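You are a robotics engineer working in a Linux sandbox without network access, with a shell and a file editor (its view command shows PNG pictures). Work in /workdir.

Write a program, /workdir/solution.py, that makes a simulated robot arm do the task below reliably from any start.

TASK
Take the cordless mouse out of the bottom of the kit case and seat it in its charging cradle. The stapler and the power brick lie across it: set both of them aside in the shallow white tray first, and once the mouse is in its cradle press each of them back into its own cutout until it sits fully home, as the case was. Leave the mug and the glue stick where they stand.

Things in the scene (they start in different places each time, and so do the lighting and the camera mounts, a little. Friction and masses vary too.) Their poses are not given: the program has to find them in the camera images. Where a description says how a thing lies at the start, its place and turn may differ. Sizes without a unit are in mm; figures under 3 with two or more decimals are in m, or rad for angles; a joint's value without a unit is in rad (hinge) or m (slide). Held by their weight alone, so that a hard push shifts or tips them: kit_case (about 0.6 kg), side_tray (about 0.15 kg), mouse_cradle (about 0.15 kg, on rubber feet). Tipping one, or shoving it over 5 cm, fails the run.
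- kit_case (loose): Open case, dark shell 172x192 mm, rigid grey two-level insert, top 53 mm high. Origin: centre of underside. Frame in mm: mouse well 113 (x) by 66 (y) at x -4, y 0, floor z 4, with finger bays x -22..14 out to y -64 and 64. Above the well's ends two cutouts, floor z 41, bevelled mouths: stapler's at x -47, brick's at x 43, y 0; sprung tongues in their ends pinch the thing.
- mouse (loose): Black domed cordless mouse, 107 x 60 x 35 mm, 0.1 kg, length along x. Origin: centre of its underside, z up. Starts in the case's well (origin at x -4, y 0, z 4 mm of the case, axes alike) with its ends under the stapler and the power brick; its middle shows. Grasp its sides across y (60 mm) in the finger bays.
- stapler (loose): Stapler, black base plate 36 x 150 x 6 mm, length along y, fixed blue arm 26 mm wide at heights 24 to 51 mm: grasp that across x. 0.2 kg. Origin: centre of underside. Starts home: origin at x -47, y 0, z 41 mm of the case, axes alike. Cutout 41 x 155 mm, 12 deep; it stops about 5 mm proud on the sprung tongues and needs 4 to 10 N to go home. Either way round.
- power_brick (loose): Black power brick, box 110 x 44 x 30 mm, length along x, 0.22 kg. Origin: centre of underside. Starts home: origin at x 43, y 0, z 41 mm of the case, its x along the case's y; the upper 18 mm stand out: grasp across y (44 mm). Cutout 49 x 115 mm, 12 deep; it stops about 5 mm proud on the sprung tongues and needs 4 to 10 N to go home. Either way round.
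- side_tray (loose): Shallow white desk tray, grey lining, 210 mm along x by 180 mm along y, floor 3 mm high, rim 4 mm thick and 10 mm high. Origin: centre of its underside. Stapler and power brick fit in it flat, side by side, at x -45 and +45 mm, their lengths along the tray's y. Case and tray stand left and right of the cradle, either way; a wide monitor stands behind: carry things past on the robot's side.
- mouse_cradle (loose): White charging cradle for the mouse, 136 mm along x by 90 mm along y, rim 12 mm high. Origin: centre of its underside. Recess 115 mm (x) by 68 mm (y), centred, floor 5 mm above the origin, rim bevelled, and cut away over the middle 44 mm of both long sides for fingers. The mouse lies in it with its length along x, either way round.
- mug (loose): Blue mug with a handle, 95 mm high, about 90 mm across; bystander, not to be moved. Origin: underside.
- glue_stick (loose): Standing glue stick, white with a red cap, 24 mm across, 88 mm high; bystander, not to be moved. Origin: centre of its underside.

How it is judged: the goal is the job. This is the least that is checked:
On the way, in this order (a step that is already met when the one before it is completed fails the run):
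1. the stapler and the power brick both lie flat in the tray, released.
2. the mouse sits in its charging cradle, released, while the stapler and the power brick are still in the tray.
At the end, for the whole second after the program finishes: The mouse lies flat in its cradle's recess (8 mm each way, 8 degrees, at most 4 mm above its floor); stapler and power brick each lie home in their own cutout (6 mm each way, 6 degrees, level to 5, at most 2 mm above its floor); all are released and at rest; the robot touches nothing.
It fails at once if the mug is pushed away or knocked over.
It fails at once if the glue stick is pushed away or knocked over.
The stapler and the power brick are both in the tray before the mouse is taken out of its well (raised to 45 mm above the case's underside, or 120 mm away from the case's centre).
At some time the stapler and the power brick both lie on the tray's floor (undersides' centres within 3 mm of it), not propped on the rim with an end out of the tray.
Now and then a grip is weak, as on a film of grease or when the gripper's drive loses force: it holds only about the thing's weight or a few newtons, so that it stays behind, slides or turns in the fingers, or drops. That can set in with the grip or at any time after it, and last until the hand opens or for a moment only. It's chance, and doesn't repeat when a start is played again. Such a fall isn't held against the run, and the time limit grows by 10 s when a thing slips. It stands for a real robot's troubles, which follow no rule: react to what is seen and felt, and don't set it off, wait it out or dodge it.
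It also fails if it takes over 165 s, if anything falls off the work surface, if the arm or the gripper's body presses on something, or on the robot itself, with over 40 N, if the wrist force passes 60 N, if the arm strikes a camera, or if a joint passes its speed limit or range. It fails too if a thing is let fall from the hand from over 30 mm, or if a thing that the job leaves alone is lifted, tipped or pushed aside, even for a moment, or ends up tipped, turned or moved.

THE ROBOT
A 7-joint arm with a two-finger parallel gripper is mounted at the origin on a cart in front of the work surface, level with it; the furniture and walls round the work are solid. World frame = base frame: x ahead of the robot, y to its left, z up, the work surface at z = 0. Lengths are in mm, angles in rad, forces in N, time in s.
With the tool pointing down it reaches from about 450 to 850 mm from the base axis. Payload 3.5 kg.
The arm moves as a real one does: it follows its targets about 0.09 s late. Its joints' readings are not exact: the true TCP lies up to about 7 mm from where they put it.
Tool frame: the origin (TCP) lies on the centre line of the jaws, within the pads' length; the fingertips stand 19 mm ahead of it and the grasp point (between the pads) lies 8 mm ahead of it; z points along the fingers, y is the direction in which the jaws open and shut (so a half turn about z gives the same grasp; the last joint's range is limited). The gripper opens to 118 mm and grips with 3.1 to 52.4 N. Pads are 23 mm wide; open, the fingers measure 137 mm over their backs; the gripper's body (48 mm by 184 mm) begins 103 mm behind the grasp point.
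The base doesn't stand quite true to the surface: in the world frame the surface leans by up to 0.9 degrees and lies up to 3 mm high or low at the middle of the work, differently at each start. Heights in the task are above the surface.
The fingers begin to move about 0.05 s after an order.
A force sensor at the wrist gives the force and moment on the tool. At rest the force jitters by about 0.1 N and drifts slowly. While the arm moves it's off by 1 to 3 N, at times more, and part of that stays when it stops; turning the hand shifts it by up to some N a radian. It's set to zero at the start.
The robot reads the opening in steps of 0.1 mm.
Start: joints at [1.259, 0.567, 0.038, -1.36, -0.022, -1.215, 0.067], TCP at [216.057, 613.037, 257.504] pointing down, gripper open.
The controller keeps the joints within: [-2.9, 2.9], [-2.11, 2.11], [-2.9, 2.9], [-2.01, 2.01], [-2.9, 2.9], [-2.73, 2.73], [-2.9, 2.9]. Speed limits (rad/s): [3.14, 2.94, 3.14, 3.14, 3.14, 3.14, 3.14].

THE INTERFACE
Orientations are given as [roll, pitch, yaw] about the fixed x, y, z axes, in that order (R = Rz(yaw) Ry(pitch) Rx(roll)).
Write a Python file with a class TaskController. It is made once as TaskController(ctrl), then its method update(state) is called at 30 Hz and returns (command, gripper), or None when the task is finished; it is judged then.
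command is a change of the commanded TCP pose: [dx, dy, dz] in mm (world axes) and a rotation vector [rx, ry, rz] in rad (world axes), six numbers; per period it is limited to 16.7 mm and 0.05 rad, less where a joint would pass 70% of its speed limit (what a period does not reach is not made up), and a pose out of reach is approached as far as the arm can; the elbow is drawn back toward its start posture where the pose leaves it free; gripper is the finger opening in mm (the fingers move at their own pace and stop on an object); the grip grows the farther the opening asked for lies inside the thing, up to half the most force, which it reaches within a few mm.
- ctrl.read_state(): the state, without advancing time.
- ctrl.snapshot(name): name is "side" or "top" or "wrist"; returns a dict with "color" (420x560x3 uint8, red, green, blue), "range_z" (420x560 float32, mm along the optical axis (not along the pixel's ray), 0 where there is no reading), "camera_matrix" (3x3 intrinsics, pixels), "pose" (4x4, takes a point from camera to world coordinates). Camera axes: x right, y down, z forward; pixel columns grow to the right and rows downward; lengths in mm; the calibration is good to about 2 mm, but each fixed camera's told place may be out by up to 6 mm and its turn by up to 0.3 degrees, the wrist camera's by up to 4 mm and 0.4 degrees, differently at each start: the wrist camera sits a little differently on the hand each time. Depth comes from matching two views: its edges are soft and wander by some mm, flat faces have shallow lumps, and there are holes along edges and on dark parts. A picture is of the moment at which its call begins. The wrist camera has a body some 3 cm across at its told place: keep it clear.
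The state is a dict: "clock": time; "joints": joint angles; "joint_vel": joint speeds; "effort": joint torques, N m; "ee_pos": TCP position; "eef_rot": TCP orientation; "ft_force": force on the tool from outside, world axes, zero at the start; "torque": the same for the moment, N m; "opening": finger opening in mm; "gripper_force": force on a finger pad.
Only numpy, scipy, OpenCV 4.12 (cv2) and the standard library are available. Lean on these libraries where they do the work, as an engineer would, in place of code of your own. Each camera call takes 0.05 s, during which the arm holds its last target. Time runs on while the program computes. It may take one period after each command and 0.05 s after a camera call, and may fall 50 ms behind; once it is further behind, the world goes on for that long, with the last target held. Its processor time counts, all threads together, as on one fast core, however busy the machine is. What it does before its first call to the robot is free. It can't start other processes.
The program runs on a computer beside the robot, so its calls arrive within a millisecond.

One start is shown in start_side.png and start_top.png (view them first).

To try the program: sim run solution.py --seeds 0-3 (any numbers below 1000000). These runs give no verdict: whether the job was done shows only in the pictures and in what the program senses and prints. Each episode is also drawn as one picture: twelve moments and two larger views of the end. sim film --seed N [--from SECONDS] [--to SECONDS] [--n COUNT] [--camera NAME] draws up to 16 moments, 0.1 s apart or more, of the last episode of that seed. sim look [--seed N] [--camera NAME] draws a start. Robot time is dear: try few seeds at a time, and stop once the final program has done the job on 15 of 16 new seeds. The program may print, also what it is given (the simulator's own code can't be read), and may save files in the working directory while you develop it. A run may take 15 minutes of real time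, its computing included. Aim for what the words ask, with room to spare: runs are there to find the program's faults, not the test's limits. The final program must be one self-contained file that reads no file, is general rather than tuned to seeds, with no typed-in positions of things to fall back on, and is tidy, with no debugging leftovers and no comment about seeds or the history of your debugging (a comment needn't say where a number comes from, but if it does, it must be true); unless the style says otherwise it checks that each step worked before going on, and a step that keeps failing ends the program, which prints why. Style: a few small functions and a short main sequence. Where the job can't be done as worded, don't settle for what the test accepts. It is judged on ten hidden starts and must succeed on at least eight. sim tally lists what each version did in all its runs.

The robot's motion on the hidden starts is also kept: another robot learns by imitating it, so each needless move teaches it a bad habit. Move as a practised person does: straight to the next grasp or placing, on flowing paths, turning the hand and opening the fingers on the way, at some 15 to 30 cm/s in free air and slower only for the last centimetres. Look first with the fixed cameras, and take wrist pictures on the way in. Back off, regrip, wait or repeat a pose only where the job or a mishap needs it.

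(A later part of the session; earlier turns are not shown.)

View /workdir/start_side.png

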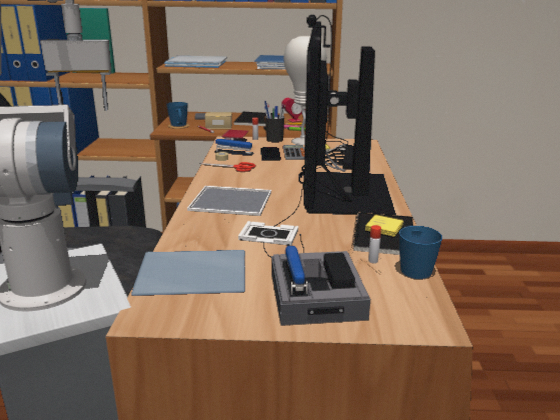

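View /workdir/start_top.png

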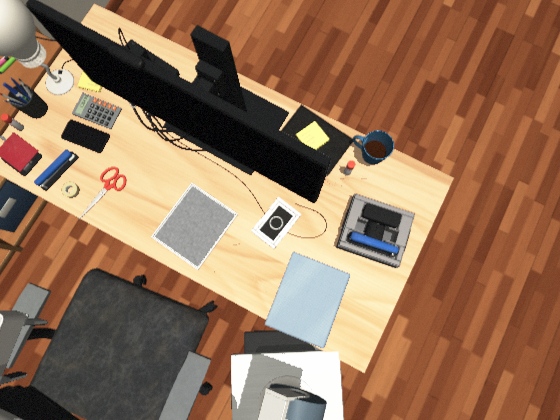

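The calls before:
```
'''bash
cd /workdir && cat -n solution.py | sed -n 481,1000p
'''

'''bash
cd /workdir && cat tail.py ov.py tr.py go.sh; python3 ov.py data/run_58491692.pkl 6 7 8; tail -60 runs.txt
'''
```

```text
   481	        return view, tool
   482	
   483	    def step(self, change, trim=0):
   484	        """One period. `trim` is sent on top of the change, to make up for the arm's own error."""
   485	        old, self.target, self.velocity = self.target, self.target + change, change / DT
   486	        self.recent.append(self.target)
   487	        sent = self.target + trim
   488	        turn = Rotation.from_matrix(to_pose(sent)[:3, :3] @ to_pose(old)[:3, :3].T)
   489	        yield np.r_[sent[:3] - old[:3], turn.as_rotvec()]
   490	        if self.grip_width and self.opening < self.grip_width - 5 and self.grip_force < 1:
   491	            self.grip_width = None
   492	            raise Mishap("it slipped out of the fingers")
   493	
   494	    def follow(self, path, speed, end_speed=0, early=0):
   495	        """Flow along path vectors, rounding corners; returns `early` before the end, at `end_speed`."""
   496	        path, rest = list(path), self.force.copy()
   497	        while True:
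   498	            while len(path) > 1 and norm(path[0] - self.target) < max(3, .12 * norm(self.velocity)):
   499	                path.pop(0)
   500	            gap = path[0] - self.target
   501	            remaining = norm(gap) + norm(np.diff(path, axis=0), axis=1).sum()
   502	            if remaining <= max(early, .05):
   503	                return
   504	            allowed = np.sqrt(end_speed ** 2 + 1.2 * ACCELERATION * (remaining - early))
   505	            # Near its limits the arm drops part of a command: ease off and send that part again.
   506	            behind = self.recent[0] - to_vector(self.tool)
   507	            lost = behind - np.clip(behind, -7, 7)
   508	            allowed = min(allowed, speed * max(.3, 1 - norm(lost) / 12))
   509	            change = gap / norm(gap) * min(allowed, remaining / DT) - self.velocity
   510	            change *= min(1, ACCELERATION * DT * (1 if remaining > 5 else 3) / max(norm(change), 1e-9))
   511	            yield from self.step((self.velocity + change) * DT, np.clip(.2 * lost, -2, 2))
   512	            if norm(self.force - rest) > 20 and self.velocity[2] < 50:
   513	                raise Mishap("the hand met something on its way")
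   514	
   515	    def move(self, tool, *speeds):
   516	        yield from self.follow([to_vector(tool)], *speeds)
   517	
   518	    def stop(self):
   519	        yield from self.follow([self.target + self.velocity * norm(self.velocity) / ACCELERATION / 1.5], FAST)
   520	
   521	    def swoop(self, corner, tool):
   522	        """Curve from here past `corner` and down to `tool`, arriving still sinking."""
   523	        t = np.linspace(.125, 1, 8)[:, None]
   524	        path = (1 - t) ** 2 * self.target + 2 * t * (1 - t) * to_vector(corner) + t ** 2 * to_vector(tool)
   525	        yield from self.follow(path, BRISK, 80, 3)
   526	
   527	    def hold(self, seconds, until=lambda: False):
   528	        for _ in range(round(seconds / DT)):
   529	            if until():
   530	                return
   531	            yield from self.step(np.zeros(6))
   532	
   533	    def lower(self, tool, mouth, touch, limit, overrun, top_speed=120):
   534	        """Sink onto `tool`, ever slower, giving way sideways on contact; returns the push felt.
   535	
   536	        Above height `mouth`, where a tight fit begins, it creeps until it is in line. It stops at a
   537	        push of `touch` near the goal, of `limit` anywhere, or `overrun` below the goal.
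   538	        """
   539	        goal, level = to_vector(tool), np.array([1, 1, 0, 1, 1, 1])
   540	        forces, rest = deque([self.force], maxlen=5), self.force
   541	        speed, error, waited = max(-self.velocity[2], 0), 0, 0
   542	        for _ in range(240):
   543	            last_error, error = error, goal - to_vector(self.tool)
   544	            height, ahead = -error[2], self.target[2] - goal[2]
   545	            if height > mouth + 3:
   546	                forces.append(self.force)
   547	                rest = np.median(forces, axis=0)
   548	            felt = self.force - rest
   549	            if felt[2] > (touch if height < 1 else limit) or height < -overrun:
   550	                break
   551	            speed = np.clip(7 * (min(height, ahead) - 1), 5, min(top_speed, speed + 30))
   552	            if mouth:
   553	                speed = min(speed, 22 + (4 if ahead > mouth else 12) * abs(ahead - mouth))
   554	                if 0 < ahead - mouth < 7 and norm(error[:2]) > 1.5 and waited < 40:
   555	                    speed, waited = min(speed, 2.5 * (ahead - mouth)), waited + 1
   556	            if felt[2] > 3:
   557	                shove = felt[:2] * max(0, 1 - (1.5 + .2 * felt[2]) / max(norm(felt[:2]), 1e-9))
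   558	                sideways, speed, trim = np.r_[np.clip(.1 * shove, -.3, .3), 0, 0, 0, 0], min(speed, 22), 0
   559	            else:   # only a standing error is trimmed: the arm works off the passing ones itself
   560	                sideways = .5 * (goal - self.target) * level
   561	                trim = .15 * (error - 2 * sideways) * level * (abs(error - last_error) < .2)
   562	            yield from self.step(sideways - [0, 0, speed * DT, 0, 0, 0], trim)
   563	        return felt[2]
   564	
   565	    def ease(self, push):
   566	        """Take back the target's lead that made a `push`."""
   567	        yield from self.step(np.array([0, 0, 1.5 + max(push, 0) / STIFFNESS, 0, 0, 0]))
   568	        self.velocity *= 0
   569	
   570	    def close(self, width):
   571	        self.finger_target = max(width - 20, 0)
   572	        yield from self.hold(.7, until=lambda: self.grip_force > 20)
   573	        yield from self.hold(.04)
   574	        if abs(self.opening - width) > 6 or self.grip_force < 12:
   575	            raise Mishap(f"poor grip, {self.opening:.0f} mm wide at {self.grip_force:.0f} N")
   576	        self.grip_width = self.opening
   577	
   578	    def open(self, width, push=0):
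   579	        self.grip_width, self.finger_target = None, width
   580	        enough = (self.opening + 2 * width) / 3
   581	        yield from self.ease(push)
   582	        yield from self.hold(.7, until=lambda: self.opening > enough)
   583	
   584	
   585	# ---------------------------------------------------------------- the task
   586	
   587	MARGIN = 10    # least gap to the monitor at a grasp or a placing
   588	HEADROOM = 14  # gap to what the hand travels over
   589	TRIES = 5
   590	FINGERTIPS = lattice((-12, 12), (-35, 35), [19])
   591	# How a thing is lowered into each holder: mouth, touch, limit and overrun of Arm.lower.
   592	ENTRY = {"tray": (0, 2.5, 7, 5), "cradle": (7, 2.5, 18, 2), "case": (12, 19, 30, 3)}
   593	
   594	
   595	def leaned(tool, angle):
   596	    """The tool leaned back about the axis on which its jaws pinch."""
   597	    return tool @ PINCH @ pose(pitch=angle) @ inv(PINCH)
   598	
   599	
   600	class Scene:
   601	    """Where everything is believed to be."""
   602	
   603	    def __init__(self, ctrl):
   604	        top, side = (View(ctrl.snapshot(name), step=1) for name in ("top", "side"))
   605	        self.monitor, self.things = Monitor(*find_monitor(top)), make_things()
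   606	        desk, maps = map_desk(top)
   607	        found = {name: find_holder(name, desk, maps) for name in HOLDERS}
   608	        if found["cradle"][0] < .7:   # the monitor can hide it from above
   609	            found["cradle"] = max(found["cradle"], find_holder("cradle", *map_desk(side)), key=lambda f: f[0])
   610	        with suppress(Mishap):
   611	            found["case"] = found["case"][0], fit_holder(top, "case", found["case"][1])
   612	        self.holders, self.aligned = {"desk": desk}, False
   613	        self.clutter = np.zeros((0, 3))   # what was seen round a thing that had to be searched for
   614	        for name, (score, T) in found.items():
   615	            if score < .4:
   616	                raise Failure(f"the {name} was not found")
   617	            backwards = name != "case" and T[:3, 0] @ self.monitor.frame[:3, 0] < 0
   618	            self.holders[name] = T @ HALF_TURN if backwards else T
   619	
   620	    def where(self, thing):
   621	        return self.holders[thing.holder] @ thing.local
   622	
   623	    def height(self, points):
   624	        return apply(inv(self.holders["desk"]), points)[..., 2]
   625	
   626	    def level(self, carried=None):
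   627	        """The height above the desk at which it is safe to travel."""
   628	        tops = [self.height(apply(self.where(thing), thing.outline())).max()
   629	                for thing in self.things if thing is not carried]
   630	        return max(HOLDERS["case"][-1][2], *tops) + HEADROOM
   631	
   632	    def measure_holder(self, view, name):
   633	        """Measure a holder anew. The first time, that also shows how far the top camera is off."""
   634	        if name not in HOLDERS:
   635	            return
   636	        T = fit_holder(view, name, self.holders[name])
   637	        if not self.aligned:
   638	            shift, self.aligned = pose(*(T - self.holders[name])[:3, 3]), True
   639	            self.monitor.frame = shift @ self.monitor.frame
   640	            self.holders = {other: shift @ old for other, old in self.holders.items()}
   641	        self.holders[name] = T
   642	        self.monitor.measure(view)
   643	
   644	    def record(self, thing, T):
   645	        """Note a thing's pose, relative to the holder that it lies on."""
   646	        inside = [name for name, levels in HOLDERS.items()
   647	                  if box_distance((inv(self.holders[name]) @ T)[:2, 3], np.divide(levels[0][:2], 2)) < 0]
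   648	        thing.holder, thing.known = (inside + ["desk"])[0], True
   649	        thing.local = inv(self.holders[thing.holder]) @ T
   650	
   651	    def measure(self, view, thing):
   652	        """Measure a thing near where it is believed to be, and its holder."""
   653	        self.measure_holder(view, thing.holder)
   654	        T = fit_thing(view, thing, self.where(thing))
   655	        if T is None:
   656	            raise Mishap(f"the {thing.name} is not where it was expected")
   657	        self.record(thing, T)
   658	
   659	    def search(self, view, thing, near):
   660	        """Look for a thing where it last lay, in its seats, or fallen close to the point `near`."""
   661	        for name in HOLDERS:
   662	            if norm(self.holders[name][:2, 3] - near[:2]) < 130:
   663	                with suppress(Mishap):
   664	                    self.measure_holder(view, name)
   665	        taken = [(self.monitor.frame, self.monitor.half + 10), (self.holders["case"], (88, 100, 52))]
   666	        for other in self.things:
   667	            if other is not thing:
   668	                T = fit_thing(view, other, self.where(other))
   669	                if T is not None:
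   670	                    self.record(other, T)
   671	                taken.append((self.where(other), (other.size[0] / 2, other.size[1] / 2 + 2, other.size[2])))
   672	        guesses = [self.holders[name] @ seat for name, seat in thing.seats.items()]
   673	        guesses += loose_poses(view, thing, self.holders["desk"], taken)
   674	        fits = []
   675	        for guess in guesses:
   676	            for turn in (np.eye(4), HALF_TURN):
   677	                T = fit_thing(view, thing, guess @ turn) if norm(guess[:2, 3] - near[:2]) < 220 else None
   678	                T = None if T is None else fit_thing(view, thing, T)
   679	                if T is not None and self.height(apply(T, thing.outline())).min() > -7:
   680	                    fits.append((agreement(view, thing, T), T))
   681	        if fits:
   682	            self.record(thing, max(fits, key=lambda fit: fit[0])[1])
   683	            points = view.points[view.valid & ~view.grown(view.steep(), 1)]
   684	            self.clutter = points[norm(points - self.where(thing)[:3, 3], axis=1) < 110]
   685	
   686	    def offset(self, thing, holder):
   687	        """(sideways mm, turn, height of its higher end) of a thing from its seat in a holder."""
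   688	        d = inv(self.holders[holder] @ thing.seats[holder]) @ self.where(thing)
   689	        rise = d[2, 3] + abs(d[2, 0]) * thing.size[0] / 2 + abs(d[2, 1]) * thing.size[1] / 2
   690	        return abs(d[:2, 3]).max(), abs(np.arctan(d[1, 0] / d[0, 0])), rise
   691	
   692	    def in_seat(self, thing, holder):
   693	        """Whether it is over its seat and sunk into it, if not all the way."""
   694	        shift, turn, rise = self.offset(thing, holder)
   695	        if holder == "tray":
   696	            return shift < 11 and turn < deg(8) and rise < 4
   697	        return shift < 5.5 and turn < deg(5.5) and rise < 9
   698	
   699	    def is_home(self, thing, holder):
   700	        limit = {"tray": 4, "cradle": 2.2, "case": 1.8}[holder]
   701	        return thing.known and self.in_seat(thing, holder) and self.offset(thing, holder)[2] < limit
   702	
   703	
   704	def agreement(view, thing, T):
   705	    """How many of a view's points lie on the top of a thing at pose T."""
   706	    local = apply(inv(T @ thing.top.frame), view.points[view.valid])
   707	    local = local[(local[:, 2] > thing.top.half[2] - thing.top.depth) & (box_distance(local, thing.top.half) < 3)]
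   708	    return np.sum(abs(thing.top.distance(local)) < .8)
   709	
   710	
   711	class TaskController:
   712	    def __init__(self, ctrl):
   713	        self.ctrl, self.arm, self.script = ctrl, None, self.run()
   714	        self.grasp = None   # the tool's pose in the frame of the thing in hand
   715	        self.lost_at, self.pushed = None, False
   716	
   717	    def update(self, state):
   718	        if self.arm:
   719	            self.arm.sense(state)
   720	        try:
   721	            return next(self.script), self.arm.finger_target
   722	        except StopIteration:
   723	            print("done")
   724	        except Failure as failure:
   725	            print("stopped:", failure)
   726	        return None
   727	
   728	    def run(self):
   729	        self.arm, self.scene = Arm(self.ctrl), Scene(self.ctrl)
   730	        stapler, brick, mouse = self.scene.things
   731	        yield from self.achieve((stapler, "tray"), (brick, "tray"), (mouse, "cradle"))
   732	        yield from self.achieve((mouse, "cradle"), (brick, "case"), (stapler, "case"))
   733	        yield from self.arm.stop()
   734	        yield from self.arm.hold(.2)
   735	
   736	    def achieve(self, *goals):
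   737	        """Work until each (thing, holder) is seen to be home."""
   738	        scene, tries = self.scene, Counter()
   739	        while todo := [goal for goal in goals if not scene.is_home(*goal)]:
   740	            thing, holder = min(todo, key=lambda goal: goal[0].known)
   741	            tries[thing] += 1
   742	            if tries[thing] > TRIES:
   743	                raise Failure(f"the {thing.name} would not go into the {holder}")
   744	            try:
   745	                if not thing.known and not self.arm.grip_width:
   746	                    yield from self.find(thing)
   747	                if scene.is_home(thing, holder):
   748	                    continue
   749	                if thing.known and holder == "case" and scene.in_seat(thing, holder) and not self.pushed:
   750	                    yield from self.push_home(thing)
   751	                    continue
   752	                if not self.arm.grip_width:
   753	                    yield from self.pick(thing, holder)
   754	                yield from self.place(thing, holder)
   755	            except Mishap as mishap:
   756	                print(f"{thing.name}: {mishap}")
   757	                thing.known = False
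   758	                yield from self.back_off(thing)
   759	
   760	    # -- planning
   761	
   762	    def placing(self, thing, holder, grasp):
   763	        """The tool's pose for seating a thing that is held as `grasp`."""
   764	        seat = self.scene.holders[holder] @ thing.seats[holder]
   765	        return seat @ grasp if self.scene.monitor.is_natural(seat @ grasp) else seat @ HALF_TURN @ grasp
   766	
   767	    def load(self, thing):
   768	        """Points round the thing in hand, in the tool frame."""
   769	        return apply(inv(self.grasp), thing.outline())
   770	
   771	    def extra_lean(self, tool, load):
   772	        """The least turn about the jaws that leaves the hand fairly upright and clear of the monitor."""
   773	        gaps = {}
   774	        for lean in deg(sorted(np.arange(-90, 91, 1.5), key=abs)):
   775	            T = leaned(tool, lean)
   776	            if -deg(12) < np.arcsin(T[2, 0]) < deg(34):
   777	                gaps[lean] = self.scene.monitor.clearance(T, load)
   778	                if gaps[lean] >= MARGIN - 1:
   779	                    break
   780	        if max(gaps.values(), default=0) < 2:
   781	            raise Failure("the hand cannot get there without striking the monitor")
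   782	        return max(gaps, key=gaps.get)
   783	
   784	    def grasps(self, thing):
   785	        """(grasp, span, opening) for each way to take a thing, the plainest first."""
   786	        length, width, _ = thing.size
   787	        ways, leans, rolls, shifts = [(0, width)], range(0, 17, 4), [0], (0, 15, -15, 28, -28)
   788	        if thing.name == "power brick":   # taken by its ends, the hand is slimmer toward the monitor
   789	            ways.append((np.pi / 2, length))
   790	        if thing.name == "mouse":   # its finger bays allow little lean, its round sides a little roll
   791	            leans, rolls = range(0, 9 if thing.holder == "case" else 33, 4), (0, 2, -2, 4, -4, 6, -6)
   792	            shifts = (0,) if thing.holder == "case" else (0, 12, -12)
   793	        tilts = sorted(product(leans, rolls), key=lambda tilt: tilt[0] + abs(tilt[1]))
   794	        T, monitor = self.scene.where(thing), self.scene.monitor
   795	        for shift, spare, (turn, span), (lean, roll) in product(shifts, (24, 10), ways, deg(tilts)):
   796	            if turn and shift:
   797	                continue
   798	            turn += 0 if monitor.is_natural(T @ pose(yaw=turn)) else np.pi
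   799	            shift += 28 * np.tan(min(lean, .14)) - 2 if thing.name == "mouse" else 0
   800	            grasp = pose(z=thing.grip_height + 8 * np.sin(lean), yaw=turn) @ pose(shift, pitch=-lean, roll=roll)
   801	            yield grasp @ FLIP @ inv(GRASP_POINT), span, min(span + spare, 118)
   802	
   803	    def choose_grasp(self, thing, holder):
   804	        """The first grasp with room for the fingers that clears the monitor at both ends of the move."""
   805	        scene, T, best = self.scene, self.scene.where(thing), (2, None)
   806	        for grasp, span, opening in self.grasps(thing):
   807	            x, y, z = apply(inv(T @ grasp), scene.clutter).T
   808	            if np.sum((abs(x) < 14) & (abs(y) > span / 2 + 4) & (abs(y) < opening / 2 + 11) & (z < 19.5)) > 12:
   809	                continue
   810	            gap = scene.monitor.clearance(T @ grasp)
   811	            if holder != "cradle":   # there the mouse can be turned down flat from any lean
   812	                gap = min(gap, scene.monitor.clearance(self.placing(thing, holder, grasp)))
   813	            if gap > best[0]:
   814	                best = gap, (grasp, span, opening)
   815	            if gap >= MARGIN:
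   816	                break
   817	        if best[1] is None:
   818	            raise Failure(f"there is no room for the hand round the {thing.name}")
   819	        return best[1]
   820	
   821	    def hover(self, tool, carried=None, least=46):
   822	        """`tool` raised to the travelling level, by `least` or more, and drawn back from the monitor."""
   823	        scene, load = self.scene, carried and self.load(carried)
   824	        T = raised(tool, max(least, self.shortfall(tool, carried)))
   825	        back = pose(*-10 * pose(yaw=heading(tool))[:3, 0])
   826	        for candidate in accumulate(range(14), lambda nearer, _: back @ nearer, initial=T):
   827	            if scene.monitor.clearance(candidate, load) >= MARGIN - 1:
   828	                return candidate
   829	        return T
   830	
   831	    def shortfall(self, tool, carried):
   832	        """How far the fingertips, or the thing carried, are below the travelling level."""
   833	        lowest = self.scene.height(apply(tool, self.load(carried) if carried else FINGERTIPS)).min()
   834	        return self.scene.level(carried) - lowest
   835	
   836	    # -- moving
   837	
   838	    def travel(self, goal, carried=None):
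   839	        """Rise to the travelling level and flow toward `goal`; returns just short of it, on the move."""
   840	        here = to_pose(self.arm.target)
   841	        start = raised(here, max(self.shortfall(here, carried), 0))
   842	        path = self.scene.monitor.route(start, goal, carried and self.load(carried))
   843	        yield from self.arm.follow(path, FAST, 110, 28)
   844	
   845	    def withdraw(self, thing, tool):
   846	        """Lift the open hand off a thing to hover over `tool`, and look at how the thing lies."""
   847	        arm = self.arm
   848	        yield from arm.move(raised(to_pose(arm.target), 12), 100, 100, 3)
   849	        arm.finger_target = max(arm.finger_target, 60)
   850	        yield from arm.move(self.hover(tool), BRISK, 100, 6)
   851	        self.scene.measure(arm.look()[0], thing)
   852	
   853	    def pick(self, thing, holder):
   854	        arm, scene = self.arm, self.scene
   855	        grasp, span, arm.finger_target = self.choose_grasp(thing, holder)
   856	        in_well = thing.name == "mouse" and scene.in_seat(thing, "case")
   857	        astray = not any(scene.in_seat(thing, name) for name in thing.seats)
   858	        mouth = (49 if in_well else thing.size[2]) - thing.grip_height + 11
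   859	        tight = in_well or astray or arm.finger_target - span < 20
   860	        least = max(46, mouth + (32 if tight else 16))
   861	        yield from self.travel(self.hover(scene.where(thing) @ grasp, least=least))
   862	        scene.measure(arm.look()[0], thing)
   863	        tool = scene.where(thing) @ grasp
   864	        if scene.monitor.clearance(tool) < 2:
   865	            raise Mishap("the monitor is closer than it looked")
   866	        yield from arm.swoop(self.hover(tool, least=least), raised(tool, mouth + (20 if tight else 8)))
   867	        push = yield from arm.lower(tool, mouth * tight, 9, 9, -1.8, 30 if astray else 120)
   868	        if push > 9:
   869	            yield from arm.ease(push)
   870	            raise Mishap("the fingers landed on something")
   871	        yield from arm.close(span)
   872	        self.grasp, scene.clutter = grasp, scene.clutter[:0]
   873	        yield from arm.move(raised(tool, 10), SLOW, SLOW, 2)
   874	        if in_well:
   875	            yield from arm.move(raised(tool, 56), BRISK, BRISK, 5)
   876	        yield from arm.move(self.hover(tool, thing, least=20), BRISK, BRISK, 10)
   877	
   878	    def aim(self, thing, holder):
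   879	        """Measure the holder and the thing in hand; returns the tool's pose for seating it flat."""
   880	        view, tool = self.arm.look()
   881	        self.scene.measure_holder(view, holder)
   882	        for turn, slide in product((0, 15, -15, 35, -35, 55, -55), (0, 10, 20)):   # it may have slipped
   883	            T = leaned(tool @ pose(z=slide), deg(turn)) @ inv(self.grasp)
   884	            for _ in range(2 if turn or slide else 1):
   885	                T = None if T is None else fit_thing(view, thing, T, tool @ GRASP_POINT, (0, 2, 4))
   886	            if T is not None:
   887	                break
   888	        else:
   889	            raise Mishap("it is not seen in the hand")
   890	        self.grasp = inv(T) @ tool
   891	        return self.placing(thing, holder, self.grasp)
   892	
   893	    def place(self, thing, holder):
   894	        arm, scene = self.arm, self.scene
   895	        yield from self.travel(self.hover(self.placing(thing, holder, self.grasp), thing), thing)
   896	        flat, load = self.aim(thing, holder), self.load(thing)
   897	        lean = self.extra_lean(flat, load)
   898	        tool = leaned(flat, lean)
   899	        # Leaned, its low end lands first and it then turns flat between the pads.
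   900	        dip = apply(flat, load)[:, 2].min() - apply(tool, load)[:, 2].min()
   901	        mouth, touch, limit, overrun = ENTRY[holder]
   902	        mouth, limit, run_in = (mouth + dip, max(limit, 18), 10) if dip > 5 else (mouth, limit, 22)
   903	        yield from arm.swoop(self.hover(flat, thing), raised(tool, mouth + run_in))
   904	        if holder != "tray":   # a tight fit needs a sharp picture, from close to the final posture
   905	            yield from arm.move(raised(tool, mouth + .6 * run_in), SLOW, SLOW, 1)
   906	            flat = self.aim(thing, holder)
   907	            tool = leaned(flat, lean)
   908	        push = yield from arm.lower(tool, mouth, touch, limit, overrun)
   909	        if arm.tool[2, 3] - tool[2, 3] > 4.5:
   910	            yield from arm.ease(push)
   911	            raise Mishap(f"it caught on the {holder}")
   912	        scene.record(thing, arm.tool @ inv(tool) @ flat @ inv(self.grasp))
   913	        yield from arm.open(min(arm.opening + 22, 118), push)
   914	        self.pushed = False
   915	        yield from self.withdraw(thing, flat)
   916	
   917	    def push_home(self, thing):
   918	        """Press a thing that stands proud in its cutout with the shut fingers, toward its higher end."""
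   919	        arm, scene = self.arm, self.scene
   920	        scene.clutter = scene.clutter[:0]
   921	        grasp = self.choose_grasp(thing, "case")[0]
   922	        tilt = (inv(thing.seats["case"]) @ thing.local)[2, 0] * thing.size[0]
   923	        along = np.clip(tilt / 3, -1, 1) * thing.size[0] / 4
   924	        seat = scene.where(thing) @ pose(along, 0, thing.size[2] - thing.grip_height + 10)
   925	        tool = seat @ grasp
   926	        arm.finger_target = 0
   927	        yield from arm.move(raised(tool, 8), BRISK, 30, 2)
   928	        push = yield from arm.lower(tool, 0, 20, 20, 10)
   929	        self.pushed = True
   930	        yield from arm.ease(push)
   931	        yield from self.withdraw(thing, tool)
   932	
   933	    def back_off(self, thing):
   934	        """After a mishap: stop, let go if nothing is held, and rise clear."""
   935	        arm = self.arm
   936	        self.lost_at = arm.tool[:3, 3].copy()
   937	        with suppress(Mishap):
   938	            yield from arm.stop()
   939	            if not arm.grip_width:
   940	                yield from arm.open(min(arm.opening + 30, 118))
   941	            yield from arm.move(raised(to_pose(arm.target), 25), BRISK, 100, 5)
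   942	
   943	    def find(self, thing):
   944	        """Look down from above the place of the mishap until the thing is seen."""
   945	        arm, scene = self.arm, self.scene
   946	        for level in (125, 220):
   947	            yaw = heading(to_pose(arm.target))
   948	            tool = scene.monitor.pushed_clear(pose(*self.lost_at[:2], level + 19, yaw=yaw) @ FLIP)
   949	            yield from self.travel(tool)
   950	            yield from arm.move(tool, BRISK)
   951	            yield from arm.hold(.1)
   952	            scene.search(arm.look()[0], thing, self.lost_at)
   953	            if thing.known:
   954	                return
   955	        raise Failure(f"the {thing.name} was not found lying upright")
```

```text


# ---- development logging
import pickle as _pk, time as _tm, os as _os, traceback as _tb
np.set_printoptions(precision=1, suppress=True, linewidth=200)
_L = {'shots': [], 'log': [], 'fits': [], 'now': 0, 'cur': None}
def _six(T): return np.r_[T[:3, 3], np.degrees(Rotation.from_matrix(T[:3, :3]).as_euler('xyz'))]
def _say(*a): print('%.1f' % _L['now'], *a)
_fh, _ft = fit_holder, fit_thing
def fit_holder(view, name, guess):
    T = _fh(view, name, guess); _L['fits'].append((len(_L['shots']) - 1, name, guess, T)); _L['h'] = (name, T)
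    _L['msg'] = '%s d=%s' % (name, _six(inv(guess) @ T)[[0, 1, 2, 5]]); return T
def fit_thing(view, thing, guess, *a, **k):
    T = _ft(view, thing, guess, *a, **k); _L['fits'].append((len(_L['shots']) - 1, thing.name, guess, T))
    n, H = _L['h']; ref = guess if (a and a[0] is not None) or k.get('frame') is not None or n not in thing.seats else H @ thing.seats[n]
    if not _L.get('quiet') and (T is not None or 'msg' in _L): _say('#%d' % (len(_L['shots']) - 1), _L.pop('msg', ''), thing.name, 'hand' if ref is guess else 'seat', None if T is None else _six(inv(ref) @ T)); return T
_look = Arm.look
def _lk(self):
    v, t = _look(self); _L['shots'].append(dict(shot=v.shot, camera=v.camera, tool=t, opening=self.opening, t=_L['now'])); return v, t
Arm.look = _lk
_mm = Monitor.measure
def _m(self, v):
    f = self.frame; _mm(self, v)
    if f is not self.frame: _L['msg'] = _L.get('msg', '') + ' mon %.1f' % (inv(f) @ self.frame)[0, 3]
Monitor.measure = _m
_press = Arm.lower
def _pr(self, *a, **k):
    p0, f0, t0 = self.tool[:3, 3].copy(), self.force.copy(), _L['now']
    r = yield from _press(self, *a, **k)
    E = np.array([a[0][:3, 3] - l[0]['ee_pos'] for l in _L['log'] if l[0]['clock'] >= t0] or [np.zeros(3)]); m = k.get('mouth', 0 if k else a[1]); E = E[-E[:, 2] < m + 1]
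    _say('lower', 'lat %.1f' % (norm(E[:, :2], axis=1).max() if len(E) else 0), 'err', pose(yaw=heading(self.tool))[:3, :3].T @ (self.tool[:3, 3] - a[0][:3, 3]), 'lean %.0f' % np.degrees(slope(a[0] @ FLIP)), 'F', pose(yaw=heading(self.tool))[:3, :3].T @ (self.force - f0), '%.1fs' % (_L['now'] - t0), 'grip %.1f %.0f' % (self.opening, self.grip_force), 'q36', (_L['log'][-1][0]['joints'][[2,5]]*100).round()); return r
Arm.lower = _pr
_TC = TaskController
class TaskController(_TC):
    def choose_grasp(self, thing, holder):
        r = super().choose_grasp(thing, holder); _say('GRASP', thing.name, '->', holder, _six(r[0] @ FLIP)[3:], r[1]); return r
    def find(self, thing):
        _L.setdefault('finds', []).append((len(_L['shots']), _pk.dumps(dict(self.scene.holders)), thing.name, self.lost_at)); _L['quiet'] = 1
        yield from super().find(thing)
        _L['quiet'] = 0; _say('FOUND', thing.name, thing.holder, _six(thing.local))
    def update(self, st):
        _L['now'] = st['clock']
        try: r = super().update(st)
        except Exception: print(_tb.format_exc()); r = None
        if self.arm: _L['log'].append((st, self.arm.target.copy(), self.arm.finger_target, self.arm.grip_width))
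        if r is None:
            _L['monitor'] = (self.scene.monitor.frame, self.scene.monitor.half); _L['holders'] = self.scene.holders
            weak = [round(l[0]['clock'], 1) for l in _L['log'] if l[3] and l[0]['gripper_force'] < 15]
            t = np.array([l[0]['clock'] for l in _L['log']]); print('weak', weak[:1], weak[-1:], 'gaps', np.sort(np.diff(t))[::-1][:6] * 1000)
            f = f"data/run_{_tm.time_ns() // 1000 % 10**10}.pkl"; _pk.dump(_L, open(f, 'wb')); print(f)
        return r
import pickle,glob,sys,numpy as np
from solution import *
L=pickle.load(open(sys.argv[1],'rb'));TH={t.name:t for t in make_things()};ims=[]
for i in map(int,sys.argv[2:]):
    s=L['shots'][i];im=(255*(s['shot']['color'][...,::-1]/255)**.75).astype('u1').copy()
    for j,n,g,T in L['fits']:
        if j!=i or T is None: continue
        for l,w,z in (HOLDERS[n][1:] if n in HOLDERS else [TH[n].size]):
            c=np.array([[1,1],[1,-1],[-1,-1],[-1,1]])*[l/2,w/2]
            u=apply(inv(s['camera'])@T,np.c_[c,[z]*4])@s['shot']['camera_matrix'].T;u=u[:,:2]/u[:,2:]
            cv2.polylines(im,[np.int32(u*16)],True,(0,255,0) if n in HOLDERS else (0,0,255),1,cv2.LINE_AA,4)
    cv2.putText(im,str(i),(5,20),0,.7,(0,0,255),2);ims.append(im)
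while len(ims)%3: ims.append(ims[0]*0)
cv2.imwrite('pics/a.png',np.vstack([np.hstack(ims[k:k+3]) for k in range(0,len(ims),3)]))
import pickle,glob,sys,numpy as np
from solution import *
np.set_printoptions(precision=1,suppress=True,linewidth=200)
L=pickle.load(open(sys.argv[1] if len(sys.argv[1])>3 else sorted(glob.glob('data/run_*'))[int(sys.argv[1])],'rb'))
a=sys.argv[2:]
for t0,t1 in zip(a[::2],a[1::2]):
    ref=None;print('--')
    for st,tg,ft,gw in L['log']:
        if float(t0)<=st['clock']<=float(t1):
            if ref is None: ref=st['ee_pos']*[1,1,0];R=pose(yaw=st['eef_rot'][2])[:3,:3]
            print('%.2f'%st['clock'],(tg[:3]-ref)@R,(st['ee_pos']-ref)@R,'F',st['ft_force']@R,'M',(st['torque']@R*100).round(),'%.1f %.0f'%(st['opening'],st['gripper_force']),(st['joints'][[2,3,4,5]]*100).round(),np.degrees((to_vector(pose(*st['ee_pos'],*st['eef_rot']))-tg)[3:]/250))
cat solution.py tail.py > dev.py; sim run dev.py --seeds $1 | tee -a runs.txt
    29.0 #12 case d=[-1.9  0.4  0.1 -0.4] mon 0.0 power brick hand [ 0.   0.   0.  -0.1  0.   0. ]
    30.5 lower lat 0.7 err [ 0.  -0.3 -0.1] lean 3 F [-5.6 -2.3 24.2] 1.5s grip 109.9 26 q36 [-11. -80.]
    31.0 #13 case d=[ 0.6 -0.3 -0.  -0.2] mon 0.1 power brick seat [ 0.3  0.3 -0.   0.1 -0.   0.8]
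    31.0 GRASP stapler -> case [-0.  0.  0.] 24
    33.1 #14 tray d=[ 0.1 -1.3  0.3 -0.1] stapler seat [-0.3  0.6 -0.1  0.   0.  -0.2]
    34.2 lower lat 0.0 err [0.  0.3 1.8] lean 1 F [-0.1 -0.9  1.1] 0.8s grip 48.0 0 q36 [-10. -55.]
    36.7 #15 case d=[ 2.3 -1.7 -0.1  0.6] stapler hand [ 0.6 -0.  -1.4 -0.  -0.1 -0. ]
    37.1 #16 case d=[-0.2  0.3  0.  -0. ] stapler hand [ 0.1  0.  -0.  -0.   0.1  0. ]
    39.4 lower lat 1.8 err [-1.7 -0.2 -3.1] lean 0 F [-0.3 -0.3  9.5] 2.2s grip 23.3 26 q36 [ -3. -77.]
    39.9 #17 case d=[-0.2 -0.2  0.1 -0. ] stapler seat [-0.1 -0.2  2.5  0.1  2.  -0. ]
    39.9 GRASP stapler -> case [-0.  0.  0.] 24
    42.2 lower lat 1.3 err [ 0.7  0.3 -3.8] lean 2 F [ 2.3  5.7 20.6] 1.9s grip 0.4 10 q36 [ -5. -83.]
    42.7 #18 case d=[ 0.5  0.3 -0.1 -0. ] stapler seat [ 0.1  0.   0.   0.1  0.  -0.2]
    done
    weak [] [] gaps [433.3  83.4  83.4  83.4  83.4  83.4]
    data/run_96547740.pkl
seed 2: ran (47.15 s, 0.23 s of it while the program computed)
  peaks (forces smoothed over 0.04 s; joint_speed as a share of its limit): {'wrist_N': 20.23, 'joint_speed': 0.29}
  printed:
    0.0 GRASP stapler -> tray [-0.  0.  0.] 24
    4.0 #0 case d=[ 0.6 -6.8 -0.8 -0.6] stapler seat [ 0.9  0.9  0.4 -0.   0.1 -0. ]
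    5.1 lower lat 0.0 err [0.8 0.4 1.8] lean 1 F [ 0.1 -0.9 -0.8] 0.9s grip 48.0 0 q36 [-20. -71.]
    8.1 #1 tray d=[ 2.4  1.  -2.4  1.3] stapler hand [ 3.2 -0.  -2.7  0.  -3.   0. ]
    9.4 lower lat 0.0 err [-0.3  0.1  1. ] lean 2 F [-0.3  2.6 10.4] 0.8s grip 23.4 26 q36 [-10. -81.]
    10.1 #2 tray d=[ 0.1 -0.7  0.5  0. ] stapler seat [-0.6  0.   0.4  0.   0.1 -0.4]
    10.1 GRASP power brick -> tray [-0.  0.  0.] 44
    12.7 #3 case d=[-2.9 -0.  -0.2 -0.8] power brick seat [ 0.9 -0.1  0.4 -0.1 -0.1  0.4]
    13.8 lower lat 0.0 err [-0.2  0.5  1.6] lean 1 F [-0.4 -0.  -0.9] 0.7s grip 68.0 0 q36 [ -9. -82.]
    16.7 #4 tray d=[ 0.   1.3 -0.8 -0. ] power brick hand [ 0.7  0.  -0.6  0.   0.1 -0. ]
    18.1 lower lat 0.4 err [-0.4 -0.1  0.6] lean 1 F [-0.  -0.3 10. ] 0.9s grip 43.8 26 q36 [ -8. -77.]
    18.6 #5 tray d=[-0.4 -0.8  0.3 -0.1] power brick seat [ 0.3 -1.2  0.3  0.1 -0.1  0.4]
    18.6 GRASP mouse -> cradle [-0.  0.  0.] 58
    21.5 #6 case d=[-3.1 -0.3 -0.1  0.4] mouse seat [ 0.2 -0.2  0.2 -0.   0.  -0.6]
    23.0 lower lat 1.9 err [-0.2 -0.3  1.6] lean 0 F [-0.2 -0.1 -1.7] 1.3s grip 82.1 0 q36 [-25. -69.]
    25.5 #7 cradle d=[-0.1  3.4 -3.  -2.7] mouse hand [2.1 0.  1.2 0.  0.1 0. ]
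    26.1 #8 cradle d=[-0.2  0.   0.4 -0.5] mouse hand [-0.1 -0.  -0.  -0.  -0.1  0. ]
    27.2 lower lat 0.6 err [0.  0.  0.7] lean 1 F [-0.3  0.8  6.4] 1.1s grip 58.1 26 q36 [-25. -54.]
    27.8 #9 cradle d=[-0.1 -0.6 -0.1  0.5] mouse seat [ 0.1  0.4  0.7  0.  -0.   1.1]
    27.8 GRASP power brick -> case [-0.  0.  0.] 44
    29.5 #10 tray d=[ 0.7  0.5 -0.1  0.2] power brick seat [-0.3 -1.1  0.3 -0.  -0.1 -0.1]
    30.5 lower lat 0.0 err [ 0.4 -0.5  1.7] lean 1 F [0.5 0.4 1. ] 0.7s grip 68.0 0 q36 [  8. -76.]
    33.8 #11 case d=[ 1.3  0.2  0.1 -0.4] power brick hand [ 0.8  0.  -0.6 -0.   0.  -0. ]
    34.2 #12 case d=[-0.8  0.1 -0.1  0.3] power brick hand [ 0.1  0.  -0.  -0.  -0.1  0. ]
    35.6 lower lat 0.7 err [-0.1  0.2  0.4] lean 0 F [ 1.   5.4 20.4] 1.4s grip 43.8 26 q36 [ -5. -81.]
    36.1 #13 case d=[0.3 0.1 0.  0.1] power brick seat [-0.4  0.4  0.4  0.2  0.  -0.3]
    36.1 GRASP stapler -> case [-0.  0.  0.] 24
    38.8 #14 tray d=[-0.5 -0.2  0.3 -0.2] stapler seat [-1.4 -0.6  0.4  0.   0.1 -0.3]
    39.9 lower lat 0.0 err [-0.1 -0.4  1.8] lean 1 F [-0.5  1.   1.1] 0.8s grip 48.0 0 q36 [ -9. -74.]
    43.1 #15 case d=[ 0.7 -0.2  0.2 -0.5] stapler hand [ 1.2  0.  -0.5 -0.  -0.1  0. ]
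    43.5 #16 case d=[-0.2 -0.1 -0.   0.5] stapler hand [-0.4 -0.   0.   0.   0.1 -0. ]
    44.9 lower lat 0.6 err [0.3 0.5 0.4] lean 1 F [-0.5  3.4 18.8] 1.4s grip 23.4 26 q36 [-15. -70.]
    45.5 #17 case d=[ 0.2  0.1 -0.  -0.1] stapler seat [-0.2  0.6  0.5  0.1  0.  -0.3]
    done
    weak [] [] gaps [416.7  83.4  83.4  83.4  83.4  83.4]
    data/run_94276641.pkl
seed 1 drawn, picture: /workdir/pics/film_85_1.png
seed 2 drawn, picture: /workdir/pics/film_85_2.png
seed 17 drawn, picture: /workdir/pics/film_85_17.png
seed 34 drawn, picture: /workdir/pics/film_85_34.png
4 run
```

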